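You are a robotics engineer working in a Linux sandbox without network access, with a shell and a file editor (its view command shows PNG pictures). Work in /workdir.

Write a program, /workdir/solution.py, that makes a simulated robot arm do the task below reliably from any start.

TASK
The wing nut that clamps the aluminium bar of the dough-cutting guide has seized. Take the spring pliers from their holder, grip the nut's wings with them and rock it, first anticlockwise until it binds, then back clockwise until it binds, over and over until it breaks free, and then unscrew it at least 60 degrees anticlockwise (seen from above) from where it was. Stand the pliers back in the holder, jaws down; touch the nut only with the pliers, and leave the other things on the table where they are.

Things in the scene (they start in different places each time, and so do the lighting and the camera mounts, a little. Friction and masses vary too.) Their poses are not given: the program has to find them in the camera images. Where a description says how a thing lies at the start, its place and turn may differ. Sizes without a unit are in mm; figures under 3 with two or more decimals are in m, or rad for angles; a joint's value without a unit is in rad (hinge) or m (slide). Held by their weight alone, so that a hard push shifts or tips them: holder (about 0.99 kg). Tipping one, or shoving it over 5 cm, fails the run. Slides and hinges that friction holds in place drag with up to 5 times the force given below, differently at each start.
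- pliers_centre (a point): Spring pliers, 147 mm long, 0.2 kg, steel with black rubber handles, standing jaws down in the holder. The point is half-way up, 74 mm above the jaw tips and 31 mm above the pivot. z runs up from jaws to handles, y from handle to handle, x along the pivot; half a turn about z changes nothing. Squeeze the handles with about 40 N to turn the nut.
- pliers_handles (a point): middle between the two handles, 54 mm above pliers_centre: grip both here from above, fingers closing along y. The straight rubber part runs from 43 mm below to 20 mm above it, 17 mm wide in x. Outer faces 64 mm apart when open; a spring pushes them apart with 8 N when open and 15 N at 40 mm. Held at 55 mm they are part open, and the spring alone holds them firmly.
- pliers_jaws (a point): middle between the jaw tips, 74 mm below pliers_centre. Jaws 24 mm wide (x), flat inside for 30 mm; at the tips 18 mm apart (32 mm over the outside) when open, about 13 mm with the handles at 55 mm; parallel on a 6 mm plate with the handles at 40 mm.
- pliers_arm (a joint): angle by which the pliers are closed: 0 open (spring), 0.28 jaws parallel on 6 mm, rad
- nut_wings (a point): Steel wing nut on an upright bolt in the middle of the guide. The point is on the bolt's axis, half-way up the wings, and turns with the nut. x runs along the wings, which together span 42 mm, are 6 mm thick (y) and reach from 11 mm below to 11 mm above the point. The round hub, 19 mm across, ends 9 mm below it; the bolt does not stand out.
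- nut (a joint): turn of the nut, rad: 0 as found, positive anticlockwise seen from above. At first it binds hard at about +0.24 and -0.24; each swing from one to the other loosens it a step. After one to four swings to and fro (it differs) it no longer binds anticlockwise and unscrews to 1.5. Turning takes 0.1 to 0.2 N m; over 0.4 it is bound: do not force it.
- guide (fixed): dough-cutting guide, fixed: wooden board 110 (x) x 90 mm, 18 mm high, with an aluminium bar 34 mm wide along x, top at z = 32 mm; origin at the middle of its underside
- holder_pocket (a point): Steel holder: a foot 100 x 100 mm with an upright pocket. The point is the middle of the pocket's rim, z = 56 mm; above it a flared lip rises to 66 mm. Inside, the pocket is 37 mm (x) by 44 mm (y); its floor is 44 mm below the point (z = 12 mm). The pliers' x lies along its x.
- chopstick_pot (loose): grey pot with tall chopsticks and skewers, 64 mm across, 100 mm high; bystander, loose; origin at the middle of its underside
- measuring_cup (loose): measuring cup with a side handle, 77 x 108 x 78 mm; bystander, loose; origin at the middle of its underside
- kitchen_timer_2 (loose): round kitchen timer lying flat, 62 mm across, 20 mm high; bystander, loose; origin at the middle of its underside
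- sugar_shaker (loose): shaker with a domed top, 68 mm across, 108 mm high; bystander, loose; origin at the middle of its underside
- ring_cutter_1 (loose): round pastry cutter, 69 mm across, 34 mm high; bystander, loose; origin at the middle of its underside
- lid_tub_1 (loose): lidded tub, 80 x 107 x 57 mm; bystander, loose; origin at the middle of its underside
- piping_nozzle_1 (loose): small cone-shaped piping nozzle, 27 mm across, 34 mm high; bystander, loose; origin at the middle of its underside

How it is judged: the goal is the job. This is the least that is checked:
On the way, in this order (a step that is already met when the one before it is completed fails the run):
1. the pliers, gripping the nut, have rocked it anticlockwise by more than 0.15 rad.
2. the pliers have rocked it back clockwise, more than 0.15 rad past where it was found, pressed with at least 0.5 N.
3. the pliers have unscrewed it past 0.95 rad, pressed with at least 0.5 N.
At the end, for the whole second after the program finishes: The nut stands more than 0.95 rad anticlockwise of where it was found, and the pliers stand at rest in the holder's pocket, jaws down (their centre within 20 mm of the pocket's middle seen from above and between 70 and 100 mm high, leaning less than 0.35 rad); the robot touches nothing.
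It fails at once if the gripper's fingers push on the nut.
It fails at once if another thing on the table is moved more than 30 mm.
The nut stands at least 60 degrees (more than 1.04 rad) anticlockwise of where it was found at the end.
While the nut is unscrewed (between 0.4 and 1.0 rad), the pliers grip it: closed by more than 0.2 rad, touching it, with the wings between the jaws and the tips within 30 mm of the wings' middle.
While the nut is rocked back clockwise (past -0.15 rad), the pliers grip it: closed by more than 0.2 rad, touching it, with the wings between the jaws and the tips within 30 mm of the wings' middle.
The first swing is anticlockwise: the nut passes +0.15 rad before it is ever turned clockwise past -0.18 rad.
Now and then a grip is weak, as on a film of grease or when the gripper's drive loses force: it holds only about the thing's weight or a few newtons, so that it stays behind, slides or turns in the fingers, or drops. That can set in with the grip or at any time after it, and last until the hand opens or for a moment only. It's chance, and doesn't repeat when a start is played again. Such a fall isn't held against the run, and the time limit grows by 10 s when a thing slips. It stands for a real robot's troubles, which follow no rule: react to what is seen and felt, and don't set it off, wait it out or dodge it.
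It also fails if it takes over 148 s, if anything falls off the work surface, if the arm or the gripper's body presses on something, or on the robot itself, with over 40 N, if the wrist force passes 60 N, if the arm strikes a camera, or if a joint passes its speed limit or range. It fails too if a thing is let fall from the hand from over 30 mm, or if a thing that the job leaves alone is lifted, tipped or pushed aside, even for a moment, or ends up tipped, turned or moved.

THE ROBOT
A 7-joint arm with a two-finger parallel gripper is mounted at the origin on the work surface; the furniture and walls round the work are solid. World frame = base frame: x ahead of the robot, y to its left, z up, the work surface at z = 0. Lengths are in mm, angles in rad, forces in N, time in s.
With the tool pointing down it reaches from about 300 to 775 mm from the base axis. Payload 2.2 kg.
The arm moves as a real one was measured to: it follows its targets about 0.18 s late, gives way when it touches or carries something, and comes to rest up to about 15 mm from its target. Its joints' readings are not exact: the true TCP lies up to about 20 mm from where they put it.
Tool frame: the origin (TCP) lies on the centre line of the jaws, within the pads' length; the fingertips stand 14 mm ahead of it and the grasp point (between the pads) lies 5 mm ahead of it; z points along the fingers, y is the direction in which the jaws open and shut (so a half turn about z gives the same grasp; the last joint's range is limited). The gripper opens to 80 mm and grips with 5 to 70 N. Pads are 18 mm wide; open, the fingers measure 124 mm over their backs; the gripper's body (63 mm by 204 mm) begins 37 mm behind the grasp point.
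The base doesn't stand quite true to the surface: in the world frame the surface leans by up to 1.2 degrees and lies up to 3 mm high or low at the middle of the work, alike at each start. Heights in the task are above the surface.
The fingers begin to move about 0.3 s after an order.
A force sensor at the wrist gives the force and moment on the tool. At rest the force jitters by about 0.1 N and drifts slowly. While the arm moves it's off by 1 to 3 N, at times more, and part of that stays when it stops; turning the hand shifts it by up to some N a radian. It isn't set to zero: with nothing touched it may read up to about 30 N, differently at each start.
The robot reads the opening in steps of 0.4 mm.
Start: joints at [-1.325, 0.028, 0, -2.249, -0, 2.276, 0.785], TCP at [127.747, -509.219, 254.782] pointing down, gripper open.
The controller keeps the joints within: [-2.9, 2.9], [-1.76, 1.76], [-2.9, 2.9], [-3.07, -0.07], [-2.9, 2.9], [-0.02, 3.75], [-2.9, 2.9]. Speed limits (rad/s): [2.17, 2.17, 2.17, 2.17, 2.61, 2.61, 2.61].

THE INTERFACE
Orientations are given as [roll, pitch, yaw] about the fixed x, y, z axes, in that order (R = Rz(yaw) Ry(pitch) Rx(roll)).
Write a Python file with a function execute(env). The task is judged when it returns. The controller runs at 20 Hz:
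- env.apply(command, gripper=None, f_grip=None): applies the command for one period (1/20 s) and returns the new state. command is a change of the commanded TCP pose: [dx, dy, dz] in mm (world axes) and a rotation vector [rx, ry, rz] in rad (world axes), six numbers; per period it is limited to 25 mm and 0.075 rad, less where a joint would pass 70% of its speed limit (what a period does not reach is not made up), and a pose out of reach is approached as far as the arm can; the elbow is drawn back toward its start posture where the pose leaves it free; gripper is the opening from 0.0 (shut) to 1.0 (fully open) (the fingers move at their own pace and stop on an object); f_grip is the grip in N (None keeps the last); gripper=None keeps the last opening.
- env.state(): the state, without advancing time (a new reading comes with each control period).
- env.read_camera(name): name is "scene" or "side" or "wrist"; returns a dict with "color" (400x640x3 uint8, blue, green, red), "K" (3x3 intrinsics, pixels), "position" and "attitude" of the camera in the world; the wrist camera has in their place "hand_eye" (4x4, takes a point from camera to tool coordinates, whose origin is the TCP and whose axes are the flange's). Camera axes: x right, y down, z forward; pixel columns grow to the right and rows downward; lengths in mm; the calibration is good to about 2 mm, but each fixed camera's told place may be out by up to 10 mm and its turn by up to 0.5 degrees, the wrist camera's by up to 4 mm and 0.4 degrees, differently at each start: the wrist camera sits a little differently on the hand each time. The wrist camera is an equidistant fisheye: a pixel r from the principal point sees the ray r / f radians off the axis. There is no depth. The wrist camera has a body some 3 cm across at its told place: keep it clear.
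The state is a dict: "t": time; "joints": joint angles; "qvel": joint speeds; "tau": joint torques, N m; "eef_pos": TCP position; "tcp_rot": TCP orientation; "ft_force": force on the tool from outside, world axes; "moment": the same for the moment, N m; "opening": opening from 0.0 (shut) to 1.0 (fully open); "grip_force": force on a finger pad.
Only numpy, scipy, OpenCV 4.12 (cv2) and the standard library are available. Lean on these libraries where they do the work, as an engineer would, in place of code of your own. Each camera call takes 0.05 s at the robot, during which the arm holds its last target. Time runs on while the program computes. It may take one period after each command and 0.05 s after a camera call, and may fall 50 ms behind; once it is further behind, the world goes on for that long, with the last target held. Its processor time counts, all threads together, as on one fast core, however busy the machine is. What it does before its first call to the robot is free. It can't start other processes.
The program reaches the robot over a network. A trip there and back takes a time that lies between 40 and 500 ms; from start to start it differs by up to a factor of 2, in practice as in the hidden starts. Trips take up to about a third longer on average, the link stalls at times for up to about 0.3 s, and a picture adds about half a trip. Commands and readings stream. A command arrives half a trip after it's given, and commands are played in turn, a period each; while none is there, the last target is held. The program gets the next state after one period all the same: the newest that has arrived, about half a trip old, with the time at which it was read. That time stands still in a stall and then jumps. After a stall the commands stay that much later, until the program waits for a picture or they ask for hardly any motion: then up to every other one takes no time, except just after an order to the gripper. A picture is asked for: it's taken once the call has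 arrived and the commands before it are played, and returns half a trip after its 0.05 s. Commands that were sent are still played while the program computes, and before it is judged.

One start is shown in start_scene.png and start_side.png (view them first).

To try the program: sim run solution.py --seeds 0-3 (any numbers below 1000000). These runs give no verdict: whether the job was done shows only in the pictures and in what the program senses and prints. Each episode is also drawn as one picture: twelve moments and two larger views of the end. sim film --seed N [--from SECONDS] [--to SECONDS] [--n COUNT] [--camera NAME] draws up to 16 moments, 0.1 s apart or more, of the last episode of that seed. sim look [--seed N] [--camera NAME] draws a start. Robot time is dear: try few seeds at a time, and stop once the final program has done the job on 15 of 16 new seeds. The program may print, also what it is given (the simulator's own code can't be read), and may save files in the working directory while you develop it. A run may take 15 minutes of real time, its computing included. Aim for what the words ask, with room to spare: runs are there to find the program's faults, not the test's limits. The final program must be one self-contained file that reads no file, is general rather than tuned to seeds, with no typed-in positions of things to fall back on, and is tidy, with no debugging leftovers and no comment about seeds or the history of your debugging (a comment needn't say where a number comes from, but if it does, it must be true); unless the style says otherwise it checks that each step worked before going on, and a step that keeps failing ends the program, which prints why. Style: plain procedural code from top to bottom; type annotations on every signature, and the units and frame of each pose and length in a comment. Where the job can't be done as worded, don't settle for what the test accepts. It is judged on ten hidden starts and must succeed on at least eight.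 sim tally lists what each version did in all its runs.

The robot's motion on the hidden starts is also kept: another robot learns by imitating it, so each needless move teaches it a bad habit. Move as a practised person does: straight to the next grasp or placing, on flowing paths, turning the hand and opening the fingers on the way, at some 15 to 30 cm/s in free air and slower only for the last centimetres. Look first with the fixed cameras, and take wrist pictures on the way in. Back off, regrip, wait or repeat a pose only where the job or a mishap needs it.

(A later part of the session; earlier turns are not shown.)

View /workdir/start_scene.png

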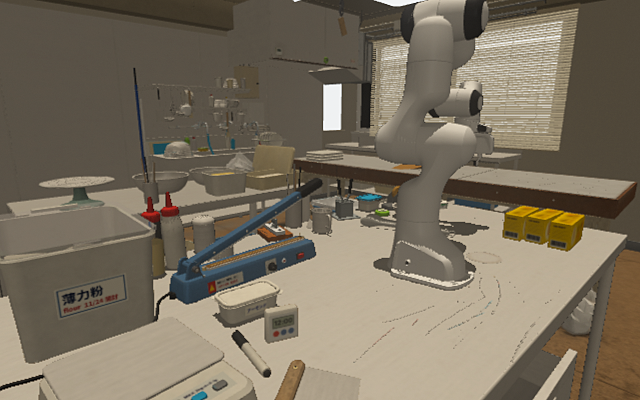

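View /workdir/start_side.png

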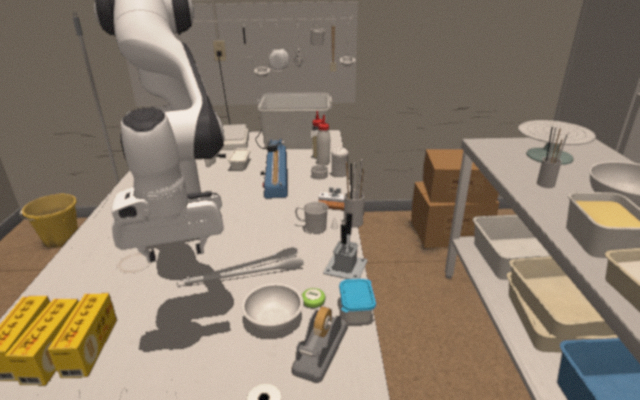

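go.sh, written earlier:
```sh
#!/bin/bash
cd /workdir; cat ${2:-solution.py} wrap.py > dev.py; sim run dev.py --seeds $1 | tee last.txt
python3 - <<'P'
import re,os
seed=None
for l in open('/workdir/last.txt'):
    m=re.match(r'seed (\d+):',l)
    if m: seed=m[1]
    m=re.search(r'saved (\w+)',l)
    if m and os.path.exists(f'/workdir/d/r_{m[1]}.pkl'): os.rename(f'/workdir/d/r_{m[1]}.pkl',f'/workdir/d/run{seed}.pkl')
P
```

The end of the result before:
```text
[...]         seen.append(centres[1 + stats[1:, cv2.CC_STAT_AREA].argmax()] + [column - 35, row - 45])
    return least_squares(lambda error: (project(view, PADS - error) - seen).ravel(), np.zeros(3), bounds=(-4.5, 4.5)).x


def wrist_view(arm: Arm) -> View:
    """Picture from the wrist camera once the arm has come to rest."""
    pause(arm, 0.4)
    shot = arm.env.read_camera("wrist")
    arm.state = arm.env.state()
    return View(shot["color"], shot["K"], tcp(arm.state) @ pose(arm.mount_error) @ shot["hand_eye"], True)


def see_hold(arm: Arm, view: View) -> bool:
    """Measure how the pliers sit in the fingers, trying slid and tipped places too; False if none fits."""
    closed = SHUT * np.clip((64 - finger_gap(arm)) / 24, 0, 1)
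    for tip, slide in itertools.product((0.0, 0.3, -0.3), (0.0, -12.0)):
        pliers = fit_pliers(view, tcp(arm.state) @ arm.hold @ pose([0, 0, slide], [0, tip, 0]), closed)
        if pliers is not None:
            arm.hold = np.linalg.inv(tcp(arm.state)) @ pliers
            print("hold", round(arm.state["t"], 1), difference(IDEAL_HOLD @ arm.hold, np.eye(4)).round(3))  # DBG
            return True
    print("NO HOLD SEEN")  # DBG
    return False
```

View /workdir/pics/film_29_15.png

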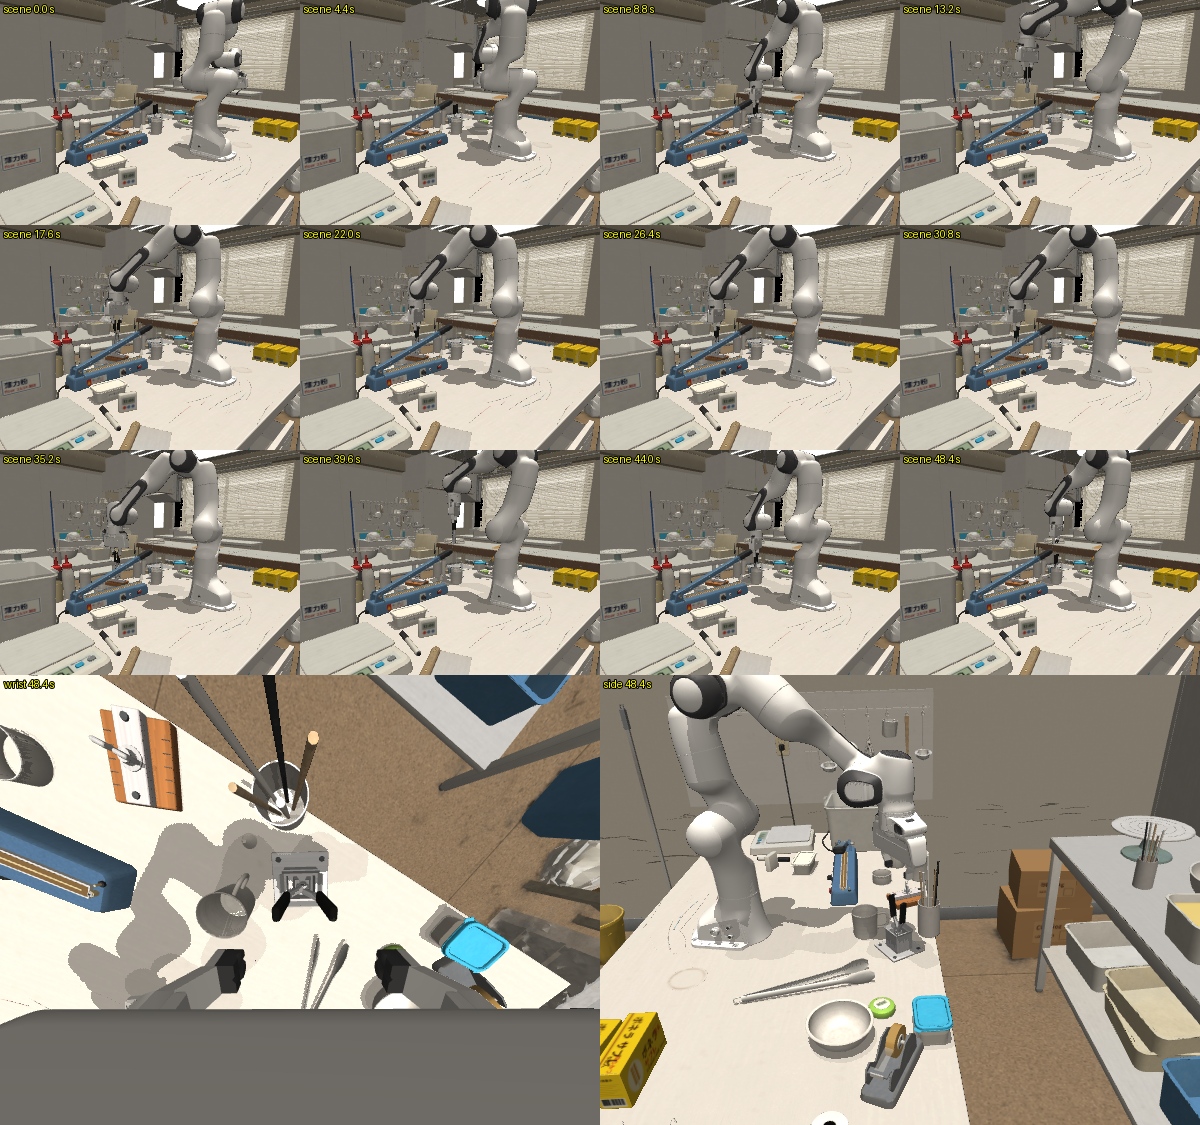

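```bash
cd /workdir && cat > inject.py <<'E'


_plain = execute
def execute(env):
    mode = MODE
    class Weak:
        on = False; done = False; t0 = None; firm = None
        def state(self): return env.state()
        def read_camera(self, n): return env.read_camera(n)
        def apply(self, c, gripper=None, f_grip=None):
            s = env.state()
            if self.firm is None and s['grip_force'] > 35: self.firm = s['t']
            if not self.done and not self.on:
                if mode in ('swing', 'moment') and self.firm and s['t'] > self.firm + 3.2: self.on, self.t0 = True, s['t']; print('weak on', s['t'])
                if mode == 'grip' and gripper is not None and gripper < 0.8: self.on, self.t0 = True, s['t']; print('weak on', s['t'])
            if self.on and ((gripper is not None and gripper > 0.95) or (mode == 'moment' and s['t'] > self.t0 + 0.6)):
                self.on, self.done = False, True; print('weak off', s['t'])
            return env.apply(c, gripper=gripper, f_grip=5.0 if self.on else f_grip)
    _plain(Weak())
E
for p in "swing 22" "moment 47" "grip 15"; do set -- $p; (cat work.py; sed "s/MODE/'$1'/" inject.py) > inj_$1.py; ./go.sh $2 inj_$1.py; done
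```

```text
seed 22: ran (28.37 s, 0.41 s of it while the program computed)
  peaks (forces smoothed over 0.04 s; joint_speed as a share of its limit): {'wrist_N': 6.23, 'joint_speed': 0.44}
  printed:
    rough [468.   134.   140.     0.     0.     0.17] [ 462. -132.] [ 1.5 -0.7 -0.8] 0.0
    pliers 6.7 [482.14  130.99  141.882  -0.03   -0.024   0.215]
    hold 13.5 [-1.688  0.544 -5.611  0.009 -0.024  0.005]
    guide [ 477.029 -190.18     3.105   -0.046   -0.022    0.991]
    hold 16.8 [-1.662  0.603 -5.564  0.009 -0.023  0.006]
    guide [ 474.005 -187.46     3.459   -0.036   -0.025    0.996]
    bite 19.9 37.2 [ 0.3  0.2 54.1]
    weak on 23.1083
    23.7 s: the pliers slid out of the fingers
    weak off 23.6583
    pliers 26.8 False
    stopped: the pliers do not stand in the holder; they have fallen
    saved 79451
seed 22 drawn, picture: /workdir/pics/film_30_22.png
1 run
seed 47: ran (26.41 s, 0.47 s of it while the program computed)
  peaks (forces smoothed over 0.04 s; joint_speed as a share of its limit): {'wrist_N': 13.27, 'joint_speed': 0.42}
  printed:
    rough [ 484.   -206.    140.      0.      0.     -0.52] [480.  78.] [-1.4  0.5 -2.3] 0.0
    pliers 5.4 [ 490.786 -212.305  148.497   -0.043   -0.02    -0.466]
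    hold 12.0 [-0.85   0.775 -5.112  0.022 -0.026  0.003]
    guide [512.02   85.776  -1.803  -0.054  -0.023   0.811]
    hold 14.7 [-0.808  0.824 -5.013  0.022 -0.026  0.005]
    guide [510.741  88.781  -1.839  -0.037  -0.027   0.816]
    bite 17.8 38.0 [ 0.9  1.3 53.7]
    weak on 20.975
    21.5 s: the pliers slid out of the fingers
    weak off 21.475
    pliers 24.9 False
    stopped: the pliers do not stand in the holder; they have fallen
    saved 47010
seed 47 drawn, picture: /workdir/pics/film_31_47.png
1 run
seed 15: ran (59.77 s, 0.82 s of it while the program computed)
  peaks (forces smoothed over 0.04 s; joint_speed as a share of its limit): {'wrist_N': 7.75, 'joint_speed': 0.44}
  printed:
    rough [ 444.   -118.    140.      0.      0.      0.52] [444. 162.] [-0.8  2.8  2. ] 0.0
    pliers 6.3 [ 449.498 -116.471  149.828   -0.043    0.003    0.535]
    weak on 9.1167
    11.1 s: the fingers did not get a firm hold of the handles
    weak off 11.1
    pliers 14.3 [ 449.017 -116.319  148.106   -0.043    0.002    0.538]
    hold 20.9 [ 0.432  0.432 -7.056 -0.021 -0.024  0.003]
    guide [491.928 168.102  -3.663  -0.025  -0.009   0.391]
    hold 23.4 [ 0.48   0.416 -7.015 -0.02  -0.027  0.002]
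    guide [490.638 167.477  -3.201  -0.025  -0.037   0.398]
    bite 26.5 37.2 [ 0.6  2.4 54. ]
    free 3.0 43.8 0.27/0.41/+0.003 0.22/0.33/-0.013 0.28/0.40/-0.002 0.21/0.37/-0.012 0.29/0.41/-0.002 0.22/0.38/-0.013
    hold 47.2 [ 1.154  0.595 -8.454 -0.029 -0.004 -0.004]
    hold 52.3 [ 0.93   0.485 -6.6   -0.02  -0.02   0.001]
    pliers 58.2 [ 448.528 -118.702  147.708   -0.042   -0.004    0.533]
    done: the nut is unscrewed by 1.21 rad and the pliers stand in the holder
    saved 41466
seed 15 drawn, picture: /workdir/pics/film_32_15.png
1 run
```

```bash
cd /workdir && cat tr.py; python3 - <<'E'
import pickle,numpy as np
for sd,t0 in((22,23.0),(47,20.9)):
    log,p=pickle.load(open(f'd/run{sd}.pkl','rb'))
    for c,g,s in log:
        if t0<s['t']<t0+1.6: print(sd,round(s['t'],2),g,round(s['opening']*80,1),round(s['grip_force'],1),np.round(s['ft_force'],1),round(s['moment'][2],2))
E
```

View /workdir/pics/film_31_47.png

```text
from lib import *
import sys
l,p=pickle.load(open(f'd/run{sys.argv[1]}.pkl','rb'));t0,t1=float(sys.argv[2]),float(sys.argv[3]);k=int(sys.argv[4]) if len(sys.argv)>4 else 3
c=np.cumsum([x[0] for x in l],0)+np.r_[127.8,-509.5,255.6,0,0,-1.325]
for i,(d,g,s) in enumerate(l):
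    if t0<s['t']<t1 and i%k==0: print('%.2f'%s['t'],c[i,:3].round(1),'%.3f'%c[i,5],'|',s['eef_pos'].round(1),s['tcp_rot'].round(3),s['ft_force'].round(1),s['moment'].round(2),g and round(g*80),round(s['opening']*80,1),round(s['grip_force'],1))
22 23.07 None 37.2 40.0 [-4.3 -1.6 -5.4] 0.27
22 23.09 None 37.2 40.0 [-4.4 -1.6 -5.4] 0.28
22 23.11 None 37.2 40.0 [-4.5 -1.3 -5. ] 0.28
22 23.16 None 37.2 40.0 [-5.1 -1.8 -5.1] 0.27
22 23.23 None 37.2 40.0 [-5.1 -1.8 -4.6] 0.29
22 23.28 None 37.2 40.0 [-4.9 -1.8 -4.6] 0.34
22 23.34 None 37.2 40.0 [-4.8 -1.7 -4.6] 0.38
22 23.39 None 37.2 40.0 [-4.8 -2.3 -4.4] 0.45
22 23.43 None 37.2 40.0 [-4.9 -1.7 -4.8] 0.48
22 23.48 None 37.2 40.0 [-4.8 -2.1 -4.8] 0.53
22 23.56 None 37.2 40.0 [-4.8 -2.  -4.7] 0.63
22 23.61 None 37.2 40.1 [-5.  -1.9 -4.7] 0.72
22 23.66 None 78.2 0.0 [-1.  -5.5 -8.5] 0.06
22 23.71 1.0 68.2 4.3 [  1.7  -6.8 -14.5] 0.07
22 23.76 None 68.2 5.0 [ -0.6  -4.9 -10.8] 0.03
22 23.82 None 68.2 5.0 [ -1.3  -4.6 -10.9] 0.02
22 23.87 None 68.2 5.0 [ -1.   -4.5 -10.9] 0.04
22 23.92 None 68.2 5.0 [ -1.4  -5.1 -10.5] 0.04
22 23.97 None 68.2 5.0 [ -1.3  -4.9 -10.6] 0.04
22 24.02 None 68.2 5.0 [ -2.   -5.1 -10.4] 0.05
22 24.03 None 68.2 5.0 [ -1.5  -5.2 -10.4] 0.04
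22 24.08 None 68.2 5.0 [ -1.8  -4.8 -10.6] 0.03
22 24.17 None 60.1 40.2 [-2.4 -3.5 -9.8] 0.07
22 24.22 None 58.6 40.0 [-3.4 -3.7 -5.1] 0.13
22 24.26 None 58.3 40.0 [-3.1 -3.3 -5.3] 0.15
22 24.31 None 57.9 40.0 [-2.4 -3.6 -6.8] 0.16
22 24.32 None 57.9 40.0 [-2.2 -3.6 -7.4] 0.16
22 24.34 None 57.9 40.0 [-2.  -3.7 -8. ] 0.17
22 24.39 None 57.5 40.0 [ -1.6  -4.7 -11. ] 0.19
22 24.48 None 60.5 8.1 [ -2.   -4.7 -11.3] 0.05
22 24.52 None 64.5 7.1 [ -1.2  -4.1 -12.4] 0.02
47 20.93 None 38.0 39.4 [-5.7  2.5  2.1] -0.64
47 20.98 None 38.0 39.4 [-5.8  2.4  1.9] -0.66
47 21.07 None 38.0 39.4 [-6.1  2.7  2. ] -0.7
47 21.11 None 38.0 39.4 [-6.   2.9  1.7] -0.67
47 21.16 None 38.0 39.5 [-6.5  3.8  2.3] -0.6
47 21.21 None 37.6 39.6 [-7.8  3.3  3.3] -0.24
47 21.25 None 37.6 39.6 [-8.6  3.2  3.1] 0.15
47 21.29 None 37.6 39.6 [-8.7  4.1  5.1] 0.4
47 21.36 None 37.6 39.7 [-9.4  3.4  6.1] 0.4
47 21.41 None 37.6 39.7 [-8.3  3.1  5.9] 0.67
47 21.48 None 79.6 0.0 [-4.   2.5  0.6] -0.02
47 21.52 1.0 69.7 0.0 [-3.8  1.9  1.7] -0.05
47 21.52 None 69.7 0.0 [-3.8  1.9  1.7] -0.05
47 21.56 None 68.2 5.0 [-3.4  1.4 -0.3] 0.03
47 21.61 None 68.2 4.9 [-3.6  2.4 -0.3] -0.0
47 21.71 None 68.2 4.9 [-4.6  2.2 -0.6] -0.02
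47 21.77 None 68.2 4.9 [-4.3  2.5 -1. ] -0.02
47 21.82 None 68.2 4.9 [-4.6  2.  -0.5] -0.03
47 21.88 None 68.2 4.9 [-4.2  2.4 -0.1] -0.02
47 21.92 None 63.0 14.1 [-5.1  1.9  5.8] 0.02
47 21.97 None 53.1 14.9 [-0.5  2.   4.3] 0.16
47 22.01 None 45.0 21.5 [-4.5 -0.2  3. ] 0.43
47 22.06 None 39.8 39.2 [-7.   2.   5.7] 0.38
47 22.12 None 39.8 39.0 [-5.3  1.4  4.3] 0.39
47 22.17 None 39.8 38.8 [-5.2  1.5  1.7] 0.39
47 22.19 None 39.8 38.8 [-5.4  1.3  0.4] 0.38
47 22.24 None 42.4 23.2 [-3.6  0.8 -2. ] 0.31
47 22.29 None 46.1 12.6 [-3.4  1.7 -2.6] -0.02
47 22.34 None 50.9 11.3 [-3.7  1.5 -3. ] -0.02
47 22.38 None 54.6 10.1 [-3.2  1.5 -3.2] -0.02
47 22.43 None 59.7 8.6 [-2.7  1.  -3.2] -0.01
```

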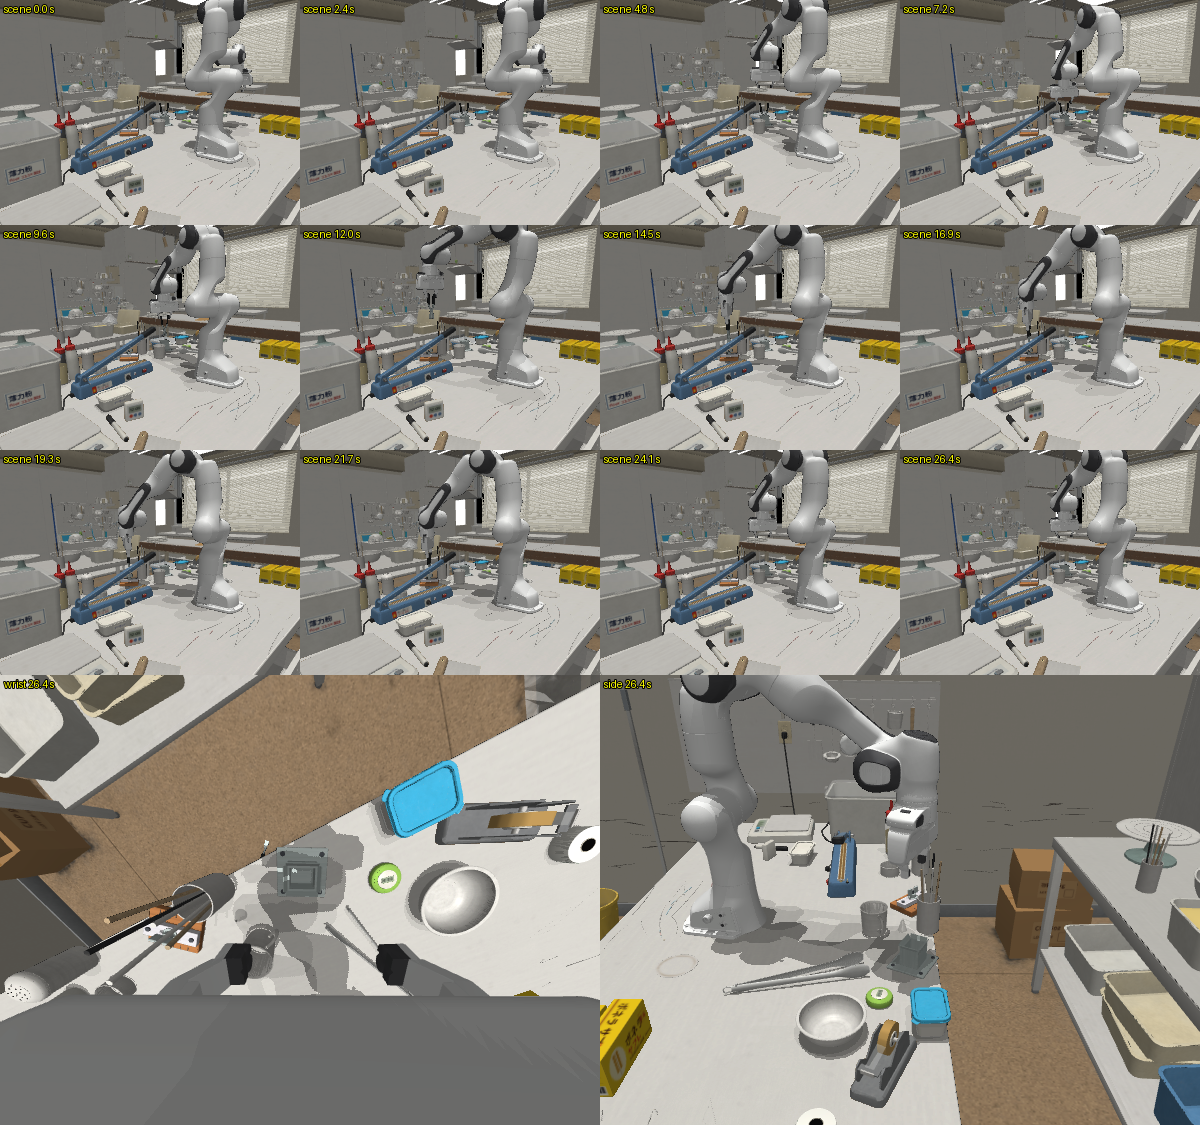

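```bash
cd /workdir && cp work.py work_v1.py && python3 - <<'E'
s=open('work.py').read()
def rep(a,b):
    global s
    assert s.count(a)==1,a
    s=s.replace(a,b)
rep('''while they are held

''','''while they are held
    felt: float = 0.0  # s, when the fingers last pressed on something

''')
rep('''    if arm.hold is not None and arm.state["grip_force"] < 0.5:
''','''    if arm.state["grip_force"] > 0.3 and finger_gap(arm) > 15:
        arm.felt = arm.state["t"]
    if arm.hold is not None and arm.state["t"] - arm.felt > 0.9:
''')
rep('''def check_squeeze(arm: Arm) -> None:
    """Make sure that the fingers, told to shut, do squeeze."""
    if arm.state["grip_force"] < 0.5 * GRIP_FORCE:
        raise Mishap("the fingers' grip has gone weak")
''','''def restore_squeeze(arm: Arm) -> None:
    """If the shut fingers have gone weak, grip afresh at once, while the nut props the pliers up."""
    for instant in (0.15, 0.4):  # s with the fingers opening: too short for the pliers to topple
        if not squeezing(arm):
            print(f"{arm.state['t']:.1f} s: the grip has gone weak")
            pause(arm, instant, STROKE)
            pause(arm, 1.4, 0.0)
    if not squeezing(arm):
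        raise Mishap("the grip stays weak")
''')
rep('''def biting(arm: Arm) -> bool:
''','''def squeezing(arm: Arm) -> bool:
    """Whether the fingers press hard on the handles."""
    return arm.state["grip_force"] > 0.5 * GRIP_FORCE


def biting(arm: Arm) -> bool:
''')
rep('''< 3.5 and arm.state["grip_force"] > 0.5 * GRIP_FORCE
''','''< 3.5 and squeezing(arm)
''')
rep('''    check_squeeze(arm)
    if not biting(arm) or arm.state["eef_pos"][2] - goal[2, 3] > 8:
        return None
''','''    if not biting(arm) or arm.state["eef_pos"][2] - goal[2, 3] > 8:
        restore_squeeze(arm)
        return None
''')
rep('''        check_squeeze(arm)
''','''        restore_squeeze(arm)
''')
rep("It works loose only if it leaves","It works loose best if it leaves")
open('work.py','w').write(s)
E
for p in "swing 22" "moment 47"; do set -- $p; (cat work.py; sed "s/MODE/'$1'/" inject.py) > inj_$1.py; ./go.sh $2 inj_$1.py; done
```

```text
seed 22: ran (60.6 s, 0.58 s of it while the program computed)
  peaks (forces smoothed over 0.04 s; joint_speed as a share of its limit): {'wrist_N': 11.55, 'joint_speed': 0.48}
  printed:
    rough [468.   134.   140.     0.     0.     0.17] [ 462. -132.] [ 1.5 -0.7 -0.8] 0.0
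    pliers 6.7 [482.111 130.98  141.733  -0.031  -0.024   0.214]
    hold 13.5 [-1.552  0.545 -5.41   0.009 -0.023  0.005]
    guide [ 477.104 -190.193    3.146   -0.049   -0.024    0.991]
    hold 16.8 [-1.734  0.57  -5.579  0.01  -0.024  0.005]
    guide [ 474.058 -187.378    3.657   -0.037   -0.026    0.996]
    bite 19.9 38.3 [ 0.2  0.3 53.8]
    weak on 23.2667
    24.5 s: the grip has gone weak
    weak off 24.4583
    26.0 s: the jaws have lost their bite
    hold 28.9 [ -1.398   0.731 -12.729   0.014  -0.026   0.022]
    guide [ 473.914 -187.432    3.677   -0.034   -0.022    0.997]
    bite 31.7 37.6 [ 0.1  0.4 58.9]
    free 2.5 44.1 0.23/0.44/+0.002 0.20/0.43/+0.005 0.26/0.37/-0.016 0.21/0.34/+0.006 0.26/0.38/-0.016
    hold 47.6 [ -2.739   0.309 -16.284   0.026  -0.049   0.01 ]
    hold 53.3 [ -1.868   0.536 -13.207   0.016  -0.035   0.017]
    pliers 59.0 [483.861 128.331 140.787  -0.03   -0.027   0.213]
    done: the nut is unscrewed by 1.21 rad and the pliers stand in the holder
    saved 79451
seed 22 drawn, picture: /workdir/pics/film_33_22.png
1 run
seed 47: ran (57.8 s, 0.6 s of it while the program computed)
  peaks (forces smoothed over 0.04 s; joint_speed as a share of its limit): {'wrist_N': 10.27, 'joint_speed': 0.43}
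  printed:
    rough [ 484.   -206.    140.      0.      0.     -0.52] [480.  78.] [-1.4  0.5 -2.3] 0.0
    pliers 5.4 [ 490.938 -212.349  148.957   -0.042   -0.018   -0.465]
    hold 12.0 [-0.759  0.775 -5.44   0.021 -0.024  0.001]
    guide [511.996  85.86   -2.042  -0.052  -0.023   0.811]
    hold 14.7 [-0.86   0.825 -5.462  0.021 -0.027  0.003]
    guide [510.632  88.746  -2.016  -0.034  -0.021   0.817]
    bite 17.7 37.6 [ 1.   1.6 53.7]
    weak on 20.9583
    weak off 21.5917
    22.1 s: the grip has gone weak
    23.7 s: the jaws have lost their bite
    hold 26.3 [ -0.138   1.667 -12.096   0.079  -0.043   0.065]
    guide [510.351  89.529  -1.986  -0.029  -0.02    0.819]
    bite 32.1 39.1 [ 1.8 -1.2 59.4]
    free 1.5 41.4 0.36/0.48/+0.009 0.35/0.47/+0.011 0.38/0.50/-0.035
    hold 44.7 [ -0.268   1.425 -14.557   0.105  -0.061   0.072]
    hold 50.7 [  0.055   1.655 -11.939   0.078  -0.045   0.066]
    pliers 56.2 [ 489.808 -217.594  147.507   -0.041   -0.027   -0.456]
    done: the nut is unscrewed by 1.21 rad and the pliers stand in the holder
    saved 47010
seed 47 drawn, picture: /workdir/pics/film_34_47.png
1 run
```

```bash
cd /workdir && for a in "22 16.5 20.5" "22 28.5 32.5" "47 14.4 18" "47 26 33"; do echo $a; python3 tr.py $a 8; done
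```

```text
22 16.5 20.5
17.12 [ 475.4 -186.5  237.7] 0.995 | [ 478.1 -186.2  243.4] [3.141 0.041 0.966] [ -1.2  -4.6 -10.9] [-0.35 -0.09  0.08] None 55.3 9.6
17.55 [ 474.  -184.9  226.4] 1.011 | [ 478.1 -186.   242.9] [3.14  0.041 0.967] [ -1.2  -5.2 -10.6] [-0.37 -0.1   0.09] None 55.3 9.6
17.88 [ 474.1 -185.1  217.5] 1.011 | [ 476.1 -184.1  233.4] [3.139 0.041 0.983] [ -1.3  -4.9 -10.5] [-0.35 -0.09  0.08] None 55.3 9.6
18.34 [ 474.2 -185.2  208.7] 1.011 | [ 475.2 -183.4  221.9] [3.139 0.041 0.991] [ -0.7  -4.9 -10.9] [-0.35 -0.09  0.09] None 55.3 9.6
18.70 [ 474.4 -185.1  199.9] 1.011 | [ 475.3 -183.6  214.2] [3.139 0.041 0.992] [ -1.2  -4.9 -10.4] [-0.33 -0.09  0.08] None 55.3 9.6
19.15 [ 474.4 -185.1  197.1] 1.010 | [ 475.5 -183.7  204.4] [3.139 0.041 0.993] [ -1.1  -5.  -10.7] [-0.35 -0.09  0.09] 0.0 55.3 9.6
19.52 [ 474.4 -185.1  197.1] 1.010 | [ 475.6 -183.7  197.5] [3.139 0.041 0.993] [ -1.3  -4.7 -11. ] [-0.36 -0.1   0.08] 0.0 55.3 9.6
19.93 [ 474.4 -185.1  197.1] 1.009 | [ 475.5 -183.4  195.9] [3.14  0.041 0.994] [-3.7 -3.2 -4.2] [-0.08  0.55  0.  ] 0.0 38.3 33.7
20.33 [ 473.9 -184.5  197.1] 1.156 | [ 475.5 -183.3  196. ] [3.14  0.04  0.994] [-4.6 -3.8 -5.9] [-0.22  0.51  0.01] None 37.2 39.9
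22 28.5 32.5
29.15 [ 472.4 -185.9  242.7] 0.801 | [ 475.7 -184.8  240.8] [3.121 0.026 0.78 ] [ -1.1  -5.1 -10.9] [-0.37 -0.    0.06] None 55.3 9.3
29.54 [ 470.5 -185.9  233.2] 0.804 | [ 475.7 -184.7  240.8] [3.121 0.026 0.78 ] [ -1.2  -5.2 -10.9] [-0.38  0.02  0.05] None 55.3 9.3
29.89 [ 470.5 -186.   225.5] 0.804 | [ 474.  -184.7  238.5] [3.126 0.028 0.782] [ -1.4  -5.5 -10.9] [-0.4  -0.    0.05] None 55.3 9.3
30.35 [ 472.2 -186.6  216.7] 0.805 | [ 471.8 -184.2  231. ] [3.134 0.032 0.784] [ -1.1  -5.  -10.5] [-0.37 -0.04  0.05] None 55.3 9.3
30.76 [ 473.1 -187.   209.1] 0.805 | [ 472.1 -184.3  221.9] [3.134 0.032 0.784] [ -1.6  -5.2 -10.4] [-0.38 -0.01  0.06] 0.0 55.3 9.3
31.15 [ 473.6 -187.3  209.1] 0.804 | [ 473.7 -184.9  213.2] [3.134 0.031 0.785] [ -1.   -5.5 -10.7] [-0.38 -0.04  0.04] 0.0 55.3 9.3
31.57 [ 473.8 -187.4  209.1] 0.804 | [ 474.4 -185.2  207.8] [3.135 0.031 0.785] [ -1.1  -5.  -10.7] [-0.38 -0.03  0.06] 0.0 51.2 10.2
31.96 [ 473.3 -187.2  209.1] 1.095 | [ 474.7 -185.3  208.3] [3.133 0.031 0.785] [-2.7 -4.2 -8.4] [-0.25  0.28 -0.17] None 36.9 39.8
32.37 [ 473.2 -187.2  209.1] 1.155 | [ 475.  -184.9  208.4] [3.135 0.03  0.862] [-1.7 -4.3 -9.4] [-0.43  0.16 -0.28] None 36.9 39.8
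47 14.4 18
14.96 [510.9  87.6 234.2] 0.818 | [512.1  91.2 238.9] [3.137 0.029 0.784] [-3.1  1.3 -0.8] [ 0.1   0.07 -0.01] None 55.3 9.6
15.34 [510.8  85.9 222.1] 0.840 | [512.2  91.1 238.5] [3.136 0.028 0.784] [-2.9  1.7 -0.7] [ 0.1   0.05 -0.  ] None 55.3 9.7
15.76 [510.9  86.1 213. ] 0.840 | [511.3  89.3 226. ] [3.135 0.028 0.804] [-2.   1.4 -1.3] [0.1  0.06 0.01] None 55.3 9.6
16.12 [511.1  86.2 204.2] 0.843 | [511.4  89.  216.8] [3.135 0.028 0.81 ] [-3.   1.8 -0.6] [0.12 0.08 0.  ] None 55.3 9.6
16.52 [511.1  86.1 195.4] 0.844 | [511.6  89.2 208.5] [3.135 0.028 0.811] [-2.7  1.3 -0.6] [ 0.1   0.06 -0.  ] None 55.3 9.7
16.94 [511.2  86.1 190.8] 0.844 | [511.7  89.1 199.2] [3.135 0.028 0.813] [-3.   1.5 -0.9] [0.11 0.07 0.  ] 0.0 55.3 9.7
17.36 [511.1  86.1 190.8] 0.845 | [511.7  89.2 190.8] [3.136 0.028 0.814] [-3.1  1.8 -0.6] [0.15 0.09 0.  ] 0.0 55.3 9.7
17.74 [511.3  85.8 190.8] 0.844 | [511.4  91.  190.1] [3.135 0.028 0.817] [-5.6  2.6  0.4] [-0.04  0.33 -0.07] 0.0 37.6 39.4
47 26 33
26.80 [511.   84.5 231.7] 0.759 | [511.2  89.2 233.5] [3.114 0.021 0.755] [-3.1  1.5 -1.1] [ 0.13  0.11 -0.01] None 55.3 10.1
27.21 [511.3  83.  222.9] 0.751 | [511.1  89.1 233.1] [3.114 0.022 0.755] [-2.8  1.5 -1.2] [0.13 0.1  0.01] None 55.3 10.1
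27.61 [511.3  83.  221.8] 0.751 | [510.4  86.6 225.8] [3.121 0.033 0.751] [-3.   1.4 -1. ] [ 0.12  0.08 -0.  ] None 55.3 10.1
28.00 [513.6  81.4 221.8] 0.735 | [511.1  86.8 220.7] [3.122 0.034 0.751] [-3.1  1.6 -0.5] [ 0.13  0.07 -0.  ] None 55.3 10.1
28.40 [514.6  80.7 221.8] 0.728 | [511.4  85.3 220.7] [3.122 0.034 0.749] [-3.   1.4 -0.9] [0.15 0.07 0.  ] None 55.3 10.1
28.80 [515.7  80.9 221.8] 0.720 | [511.8  83.5 220.8] [3.121 0.034 0.745] [-3.1  1.7 -1. ] [ 0.13  0.09 -0.  ] None 55.3 10.1
29.21 [516.7  81.1 221.8] 0.714 | [511.9  83.2 220.5] [3.121 0.034 0.739] [-3.3  1.4 -0.8] [ 0.13  0.08 -0.01] None 55.3 10.1
29.61 [517.6  81.3 221.8] 0.711 | [512.   83.2 220.1] [3.121 0.033 0.732] [-3.1  1.5 -0.8] [ 0.12  0.08 -0.01] None 55.3 10.1
30.01 [518.5  81.4 221.8] 0.709 | [512.1  83.2 219.9] [3.121 0.033 0.728] [-3.2  1.5 -0.6] [ 0.12  0.08 -0.01] None 55.3 10.1
30.41 [519.4  81.6 218.5] 0.708 | [512.2  83.1 219.7] [3.121 0.033 0.726] [-3.3  1.5 -0.5] [ 0.12  0.08 -0.01] None 55.3 10.1
30.77 [520.2  81.7 209.7] 0.708 | [512.3  83.2 219.4] [3.121 0.033 0.724] [-3.2  1.4 -0.6] [ 0.12  0.09 -0.01] None 55.3 10.1
31.21 [520.6  81.8 203.8] 0.707 | [513.6  83.5 212.9] [3.121 0.033 0.723] [-3.   1.5 -1.1] [ 0.12  0.05 -0.  ] 0.0 55.3 10.1
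31.58 [520.4  81.7 203.8] 0.708 | [515.   83.8 204.5] [3.122 0.033 0.723] [-2.9  1.7 -0.9] [ 0.23  0.13 -0.01] 0.0 55.3 10.1
31.98 [520.4  81.6 203.8] 0.708 | [515.   83.8 201.6] [3.123 0.035 0.723] [-3.4  2.3 -0.3] [ 0.3   0.21 -0.03] 0.0 46.8 12.9
32.41 [521.5  82.3 203.8] 0.896 | [516.3  83.9 202.3] [3.12  0.03  0.711] [-3.7  2.   2.9] [-0.11  0.16 -0.31] None 38.7 38.9
32.79 [521.9  82.6 203.8] 0.956 | [516.8  84.2 202.4] [3.121 0.03  0.792] [-3.3  2.9  0.2] [-0.02 -0.03 -0.36] None 38.7 38.7
```

```bash
cd /workdir && python3 - <<'E'
s=open('work.py').read()
def rep(a,b):
    global s
    assert s.count(a)==1,a
    s=s.replace(a,b)
rep('''        glide(arm, [at_height(arm.aim, above[2, 3] - 15), above])
''','''        glide(arm, [at_height(arm.aim, above[2, 3] + 20), above])  # from above, so that it rests as it will on the nut
''')
open('work.py','w').write(s)
E
grep -v '# DBG' work.py > solution.py; python3 -m pyflakes solution.py; awk 'length>120{print FILENAME": "FNR}' solution.py; python3 - <<'E'
import ast,re
s=open('/workdir/solution.py').read();t=ast.parse(s)
for n in ast.walk(t):
    if isinstance(n,ast.FunctionDef):
        if n.returns is None or any(a.annotation is None for a in n.args.args): print('anno',n.name)
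names=[n.name for n in t.body if isinstance(n,(ast.FunctionDef,ast.ClassDef))]+[n.targets[0].id for n in t.body if isinstance(n,ast.Assign)]
for n in names:
    if len(re.findall(r'\b'+n+r'\b',s))<2: print('unused',n)
E
sed -n 52,105p solution.py; sim run solution.py --seeds 100-103
```

```text
unused execute
LAST_SWING = 122.0  # s after which there is no time left to swing again and put the pliers back


class Failure(Exception):
    """The job cannot go on; the message says why."""


class Mishap(Exception):
    """A step went wrong in a way that a fresh grip on the pliers may cure."""


class LostBite(Exception):
    """The jaws no longer turn the nut."""


@dataclass
class View:
    """One picture and the camera that took it."""
    color: Array  # blue, green, red
    K: Array  # intrinsics, pixels
    pose: Array  # camera pose
    fisheye: bool


@dataclass
class Arm:
    """What the program knows of the robot."""
    env: Any
    state: dict  # newest readings
    command: Array  # TCP pose last sent
    aim: Array  # TCP pose wanted
    trim: Array  # command minus aim, to make up for friction and sag: world mm and rotation vector
    history: list  # (aim, trim) of each period so far
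    mount_error: Array  # mm, tool frame: the wrist camera's true place less its told one
    hold: Array | None = None  # pliers pose in the tool frame while they are held
    felt: float = 0.0  # s, when the fingers last pressed on something


@dataclass
class Nut:
    """What the program knows of the nut."""
    guide: Array  # guide pose, rough until the wrist camera has seen it
    seen: bool = False
    angle: float = 0.0  # rad anticlockwise of where it was found, which is with its wings along the bar
    free: bool = False  # it no longer binds anticlockwise
    unscrewed: bool = False


@dataclass
class Bite:
    """One grip of the jaws on the wings."""
    straight: Array  # TCP pose at which the hand's angle about the bolt counts as 0
    unloaded: float  # N m about world z that the wrist reads with nothing touched
    slip: float = 0.0  # rad by which the hand's angle leads the nut's
seed 100: ran (68.89 s, 0.55 s of it while the program computed)
  peaks (forces smoothed over 0.04 s; joint_speed as a share of its limit): {'wrist_N': 6.13, 'joint_speed': 0.45}
  printed:
    done: the nut is unscrewed by 1.22 rad and the pliers stand in the holder
seed 101: ran (96.37 s, 0.45 s of it while the program computed)
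  peaks (forces smoothed over 0.04 s; joint_speed as a share of its limit): {'wrist_N': 5.92, 'joint_speed': 0.47}
  printed:
    done: the nut is unscrewed by 1.29 rad and the pliers stand in the holder
seed 102: ran (72.99 s, 0.34 s of it while the program computed)
  peaks (forces smoothed over 0.04 s; joint_speed as a share of its limit): {'wrist_N': 6.41, 'joint_speed': 0.45}
  printed:
    done: the nut is unscrewed by 1.22 rad and the pliers stand in the holder
seed 103: ran (56.77 s, 0.51 s of it while the program computed)
  peaks (forces smoothed over 0.04 s; joint_speed as a share of its limit): {'wrist_N': 6.02, 'joint_speed': 0.43}
  printed:
    done: the nut is unscrewed by 1.22 rad and the pliers stand in the holder
seed 100 drawn, picture: /workdir/pics/film_38_100.png
seed 101 drawn, picture: /workdir/pics/film_38_101.png
seed 102 drawn, picture: /workdir/pics/film_38_102.png
seed 103 drawn, picture: /workdir/pics/film_38_103.png
4 run
```

```bash
cd /workdir && sim run solution.py --seeds 104-107
```

View /workdir/pics/film_38_101.png

```text
seed 104: ran (73.03 s, 0.47 s of it while the program computed)
  peaks (forces smoothed over 0.04 s; joint_speed as a share of its limit): {'wrist_N': 5.49, 'joint_speed': 0.46}
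  printed:
    done: the nut is unscrewed by 1.23 rad and the pliers stand in the holder
seed 105: ran (66.86 s, 0.49 s of it while the program computed)
  peaks (forces smoothed over 0.04 s; joint_speed as a share of its limit): {'wrist_N': 6.16, 'joint_speed': 0.45}
  printed:
    done: the nut is unscrewed by 1.22 rad and the pliers stand in the holder
seed 106: ran (78.05 s, 0.91 s of it while the program computed)
  peaks (forces smoothed over 0.04 s; joint_speed as a share of its limit): {'wrist_N': 5.99, 'joint_speed': 0.29}
  printed:
    14.1 s: the guide cannot be made out
    30.7 s: the guide cannot be made out
    50.2 s: the guide cannot be made out
    66.8 s: the guide cannot be made out
    stopped: four tries have gone wrong
seed 107: ran (72.33 s, 0.38 s of it while the program computed)
  peaks (forces smoothed over 0.04 s; joint_speed as a share of its limit): {'wrist_N': 6.69, 'joint_speed': 0.45}
  printed:
    done: the nut is unscrewed by 1.22 rad and the pliers stand in the holder
seed 104 drawn, picture: /workdir/pics/film_42_104.png
seed 105 drawn, picture: /workdir/pics/film_42_105.png
seed 106 drawn, picture: /workdir/pics/film_42_106.png
seed 107 drawn, picture: /workdir/pics/film_42_107.png
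4 run
```

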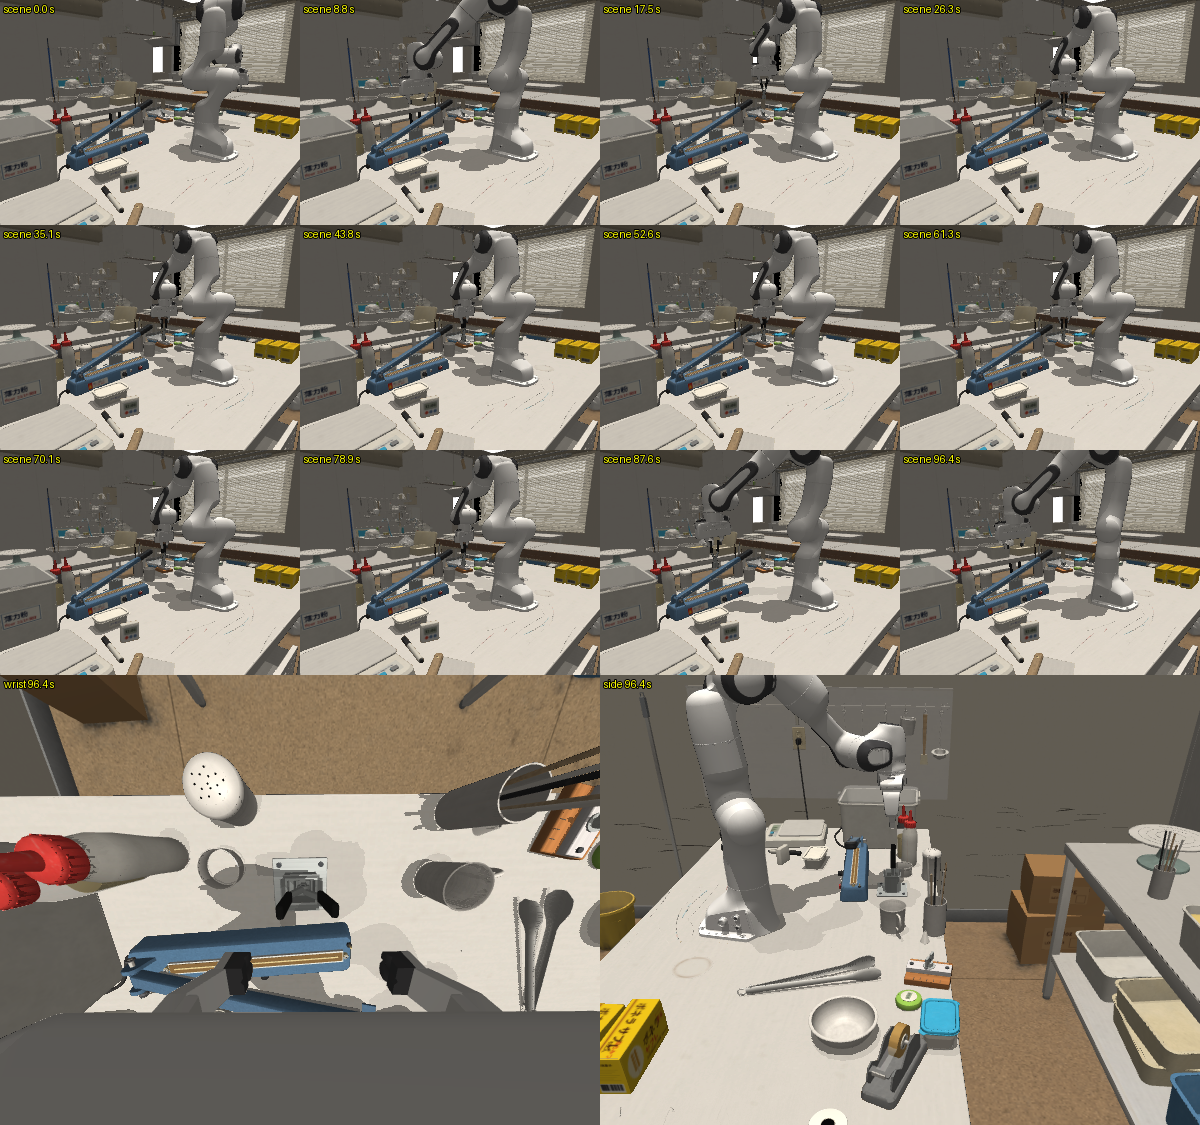

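View /workdir/pics/film_42_106.png

```bash
cd /workdir && sim film --seed 106 --from 13.6 --to 14.2 --n 2 --camera wrist; cat lib.py; ls looks | head -5; python3 -c "
import pickle;d=pickle.load(open('d/looks.pkl','rb'));print(type(d),len(d))"
```

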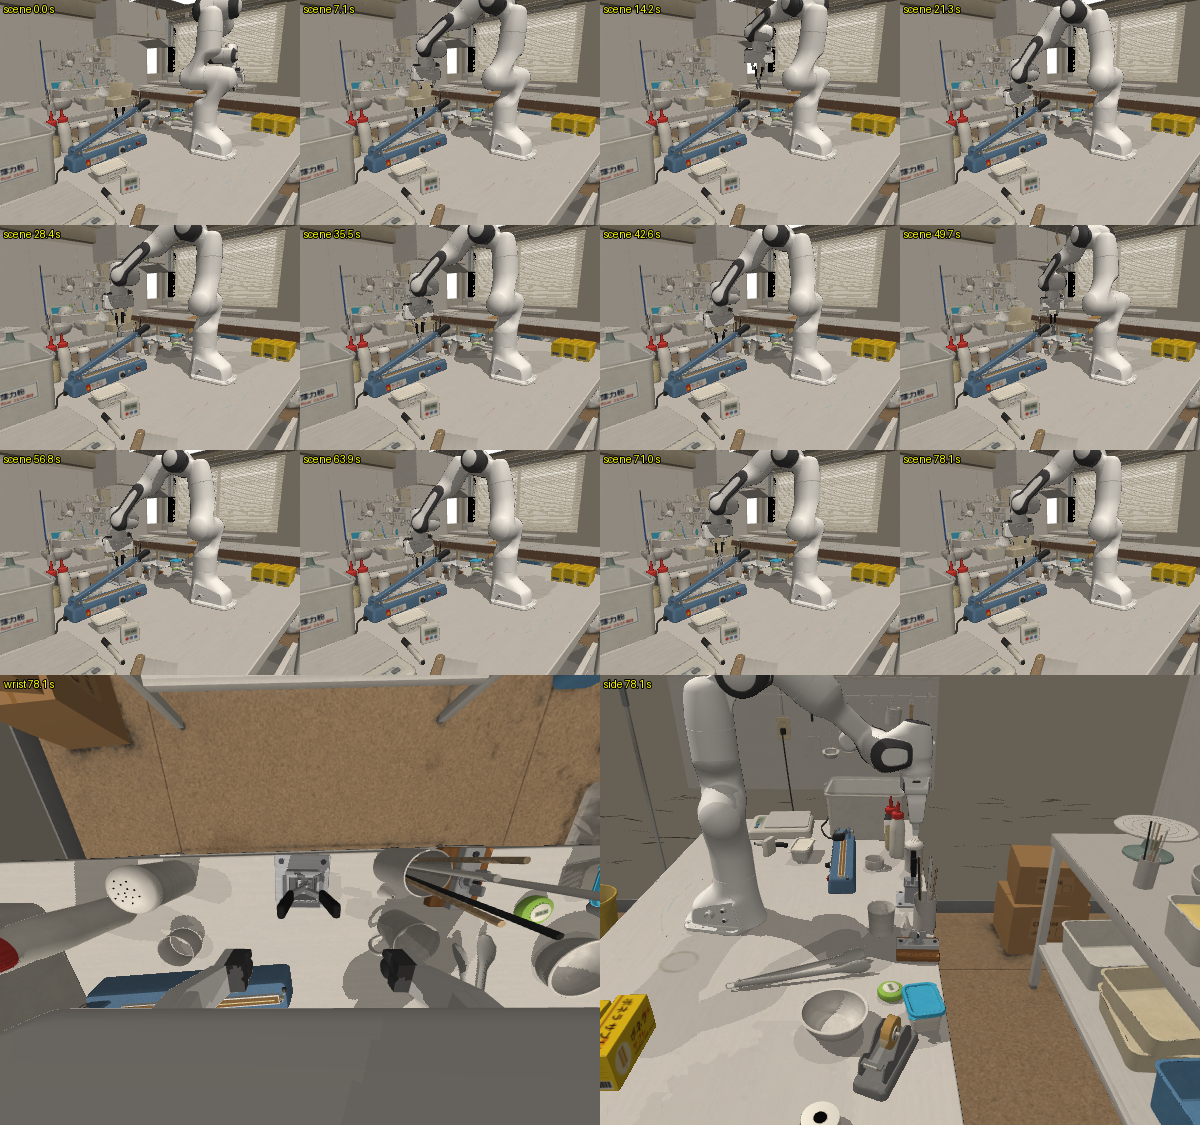

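```text
picture: /workdir/pics/part_1_106.png
import pickle,numpy as np,cv2
from scipy.spatial.transform import Rotation as Ro
from scipy.optimize import least_squares
np.set_printoptions(suppress=True,linewidth=200,precision=3)
def T(p,e):
    M=np.eye(4);M[:3,:3]=Ro.from_euler('xyz',e).as_matrix();M[:3,3]=p;return M
def camT(c,s): return T(s['eef_pos'],s['tcp_rot'])@c['hand_eye']
def proj(c,M,P):
    q=(np.asarray(P,float)-M[:3,3])@M[:3,:3];r=np.hypot(q[...,0],q[...,1]);th=np.arctan2(r,q[...,2]);K=c['K']
    return q[...,:2]*(K[0,0]*th/np.maximum(r,1e-9))[...,None]+K[:2,2]
def ray(c,M,uv):
    K=c['K'];d=(np.asarray(uv,float)-K[:2,2])/K[0,0];th=np.linalg.norm(d,axis=-1,keepdims=True)
    return np.concatenate([d*np.sinc(th/np.pi),np.cos(th)],-1)@M[:3,:3].T
def tri(obs):
    A=0;b=0
    for c,s,uv in obs:
        M=camT(c,s);r=ray(c,M,uv);Pm=np.eye(3)-np.outer(r,r);A=A+Pm;b=b+Pm@M[:3,3]
    X=np.linalg.solve(A,b);return X,np.array([proj(c,camT(c,s),X)-uv for c,s,uv in obs]).round(1).tolist()
def ortho(c,M,O,h=80,sc=4):
    g=np.arange(-h,h,1/sc);X,Y=np.meshgrid(-g,-g,indexing='ij');P=np.stack([X,Y,0*X],-1)@O[:3,:3].T+O[:3,3]
    q=proj(c,M,P).astype('f4');return cv2.remap(c['color'],q[...,0],q[...,1],cv2.INTER_CUBIC)
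DH=[(0,333,0),(0,0,-np.pi/2),(0,316,np.pi/2),(82.5,0,np.pi/2),(-82.5,384,-np.pi/2),(0,0,np.pi/2),(88,0,np.pi/2)]
def fk(q):
    M=np.eye(4);Z=[];O=[]
    for (a,d,al),t in zip(DH,q):
        M=M@T([a,0,0],[al,0,0])@T([0,0,d],[0,0,t]);Z.append(M[:3,2]);O.append(M[:3,3])
    return M,np.array(Z),np.array(O)
def jac(q,p):
    M,Z,O=fk(q);return np.vstack([np.cross(Z,p-O).T,Z.T])
def mkview(c,s): return dict(color=c['color'],K=c['K'],pose=camT(c,s),fisheye=True)
def p6(M): return np.r_[M[:3,3].round(1),Ro.from_matrix(M[:3,:3]).as_euler('zyx')[::-1].round(3)]
scene_0.png
scene_1.png
scene_10.png
scene_11.png
scene_12.png
<class 'dict'> 120
```

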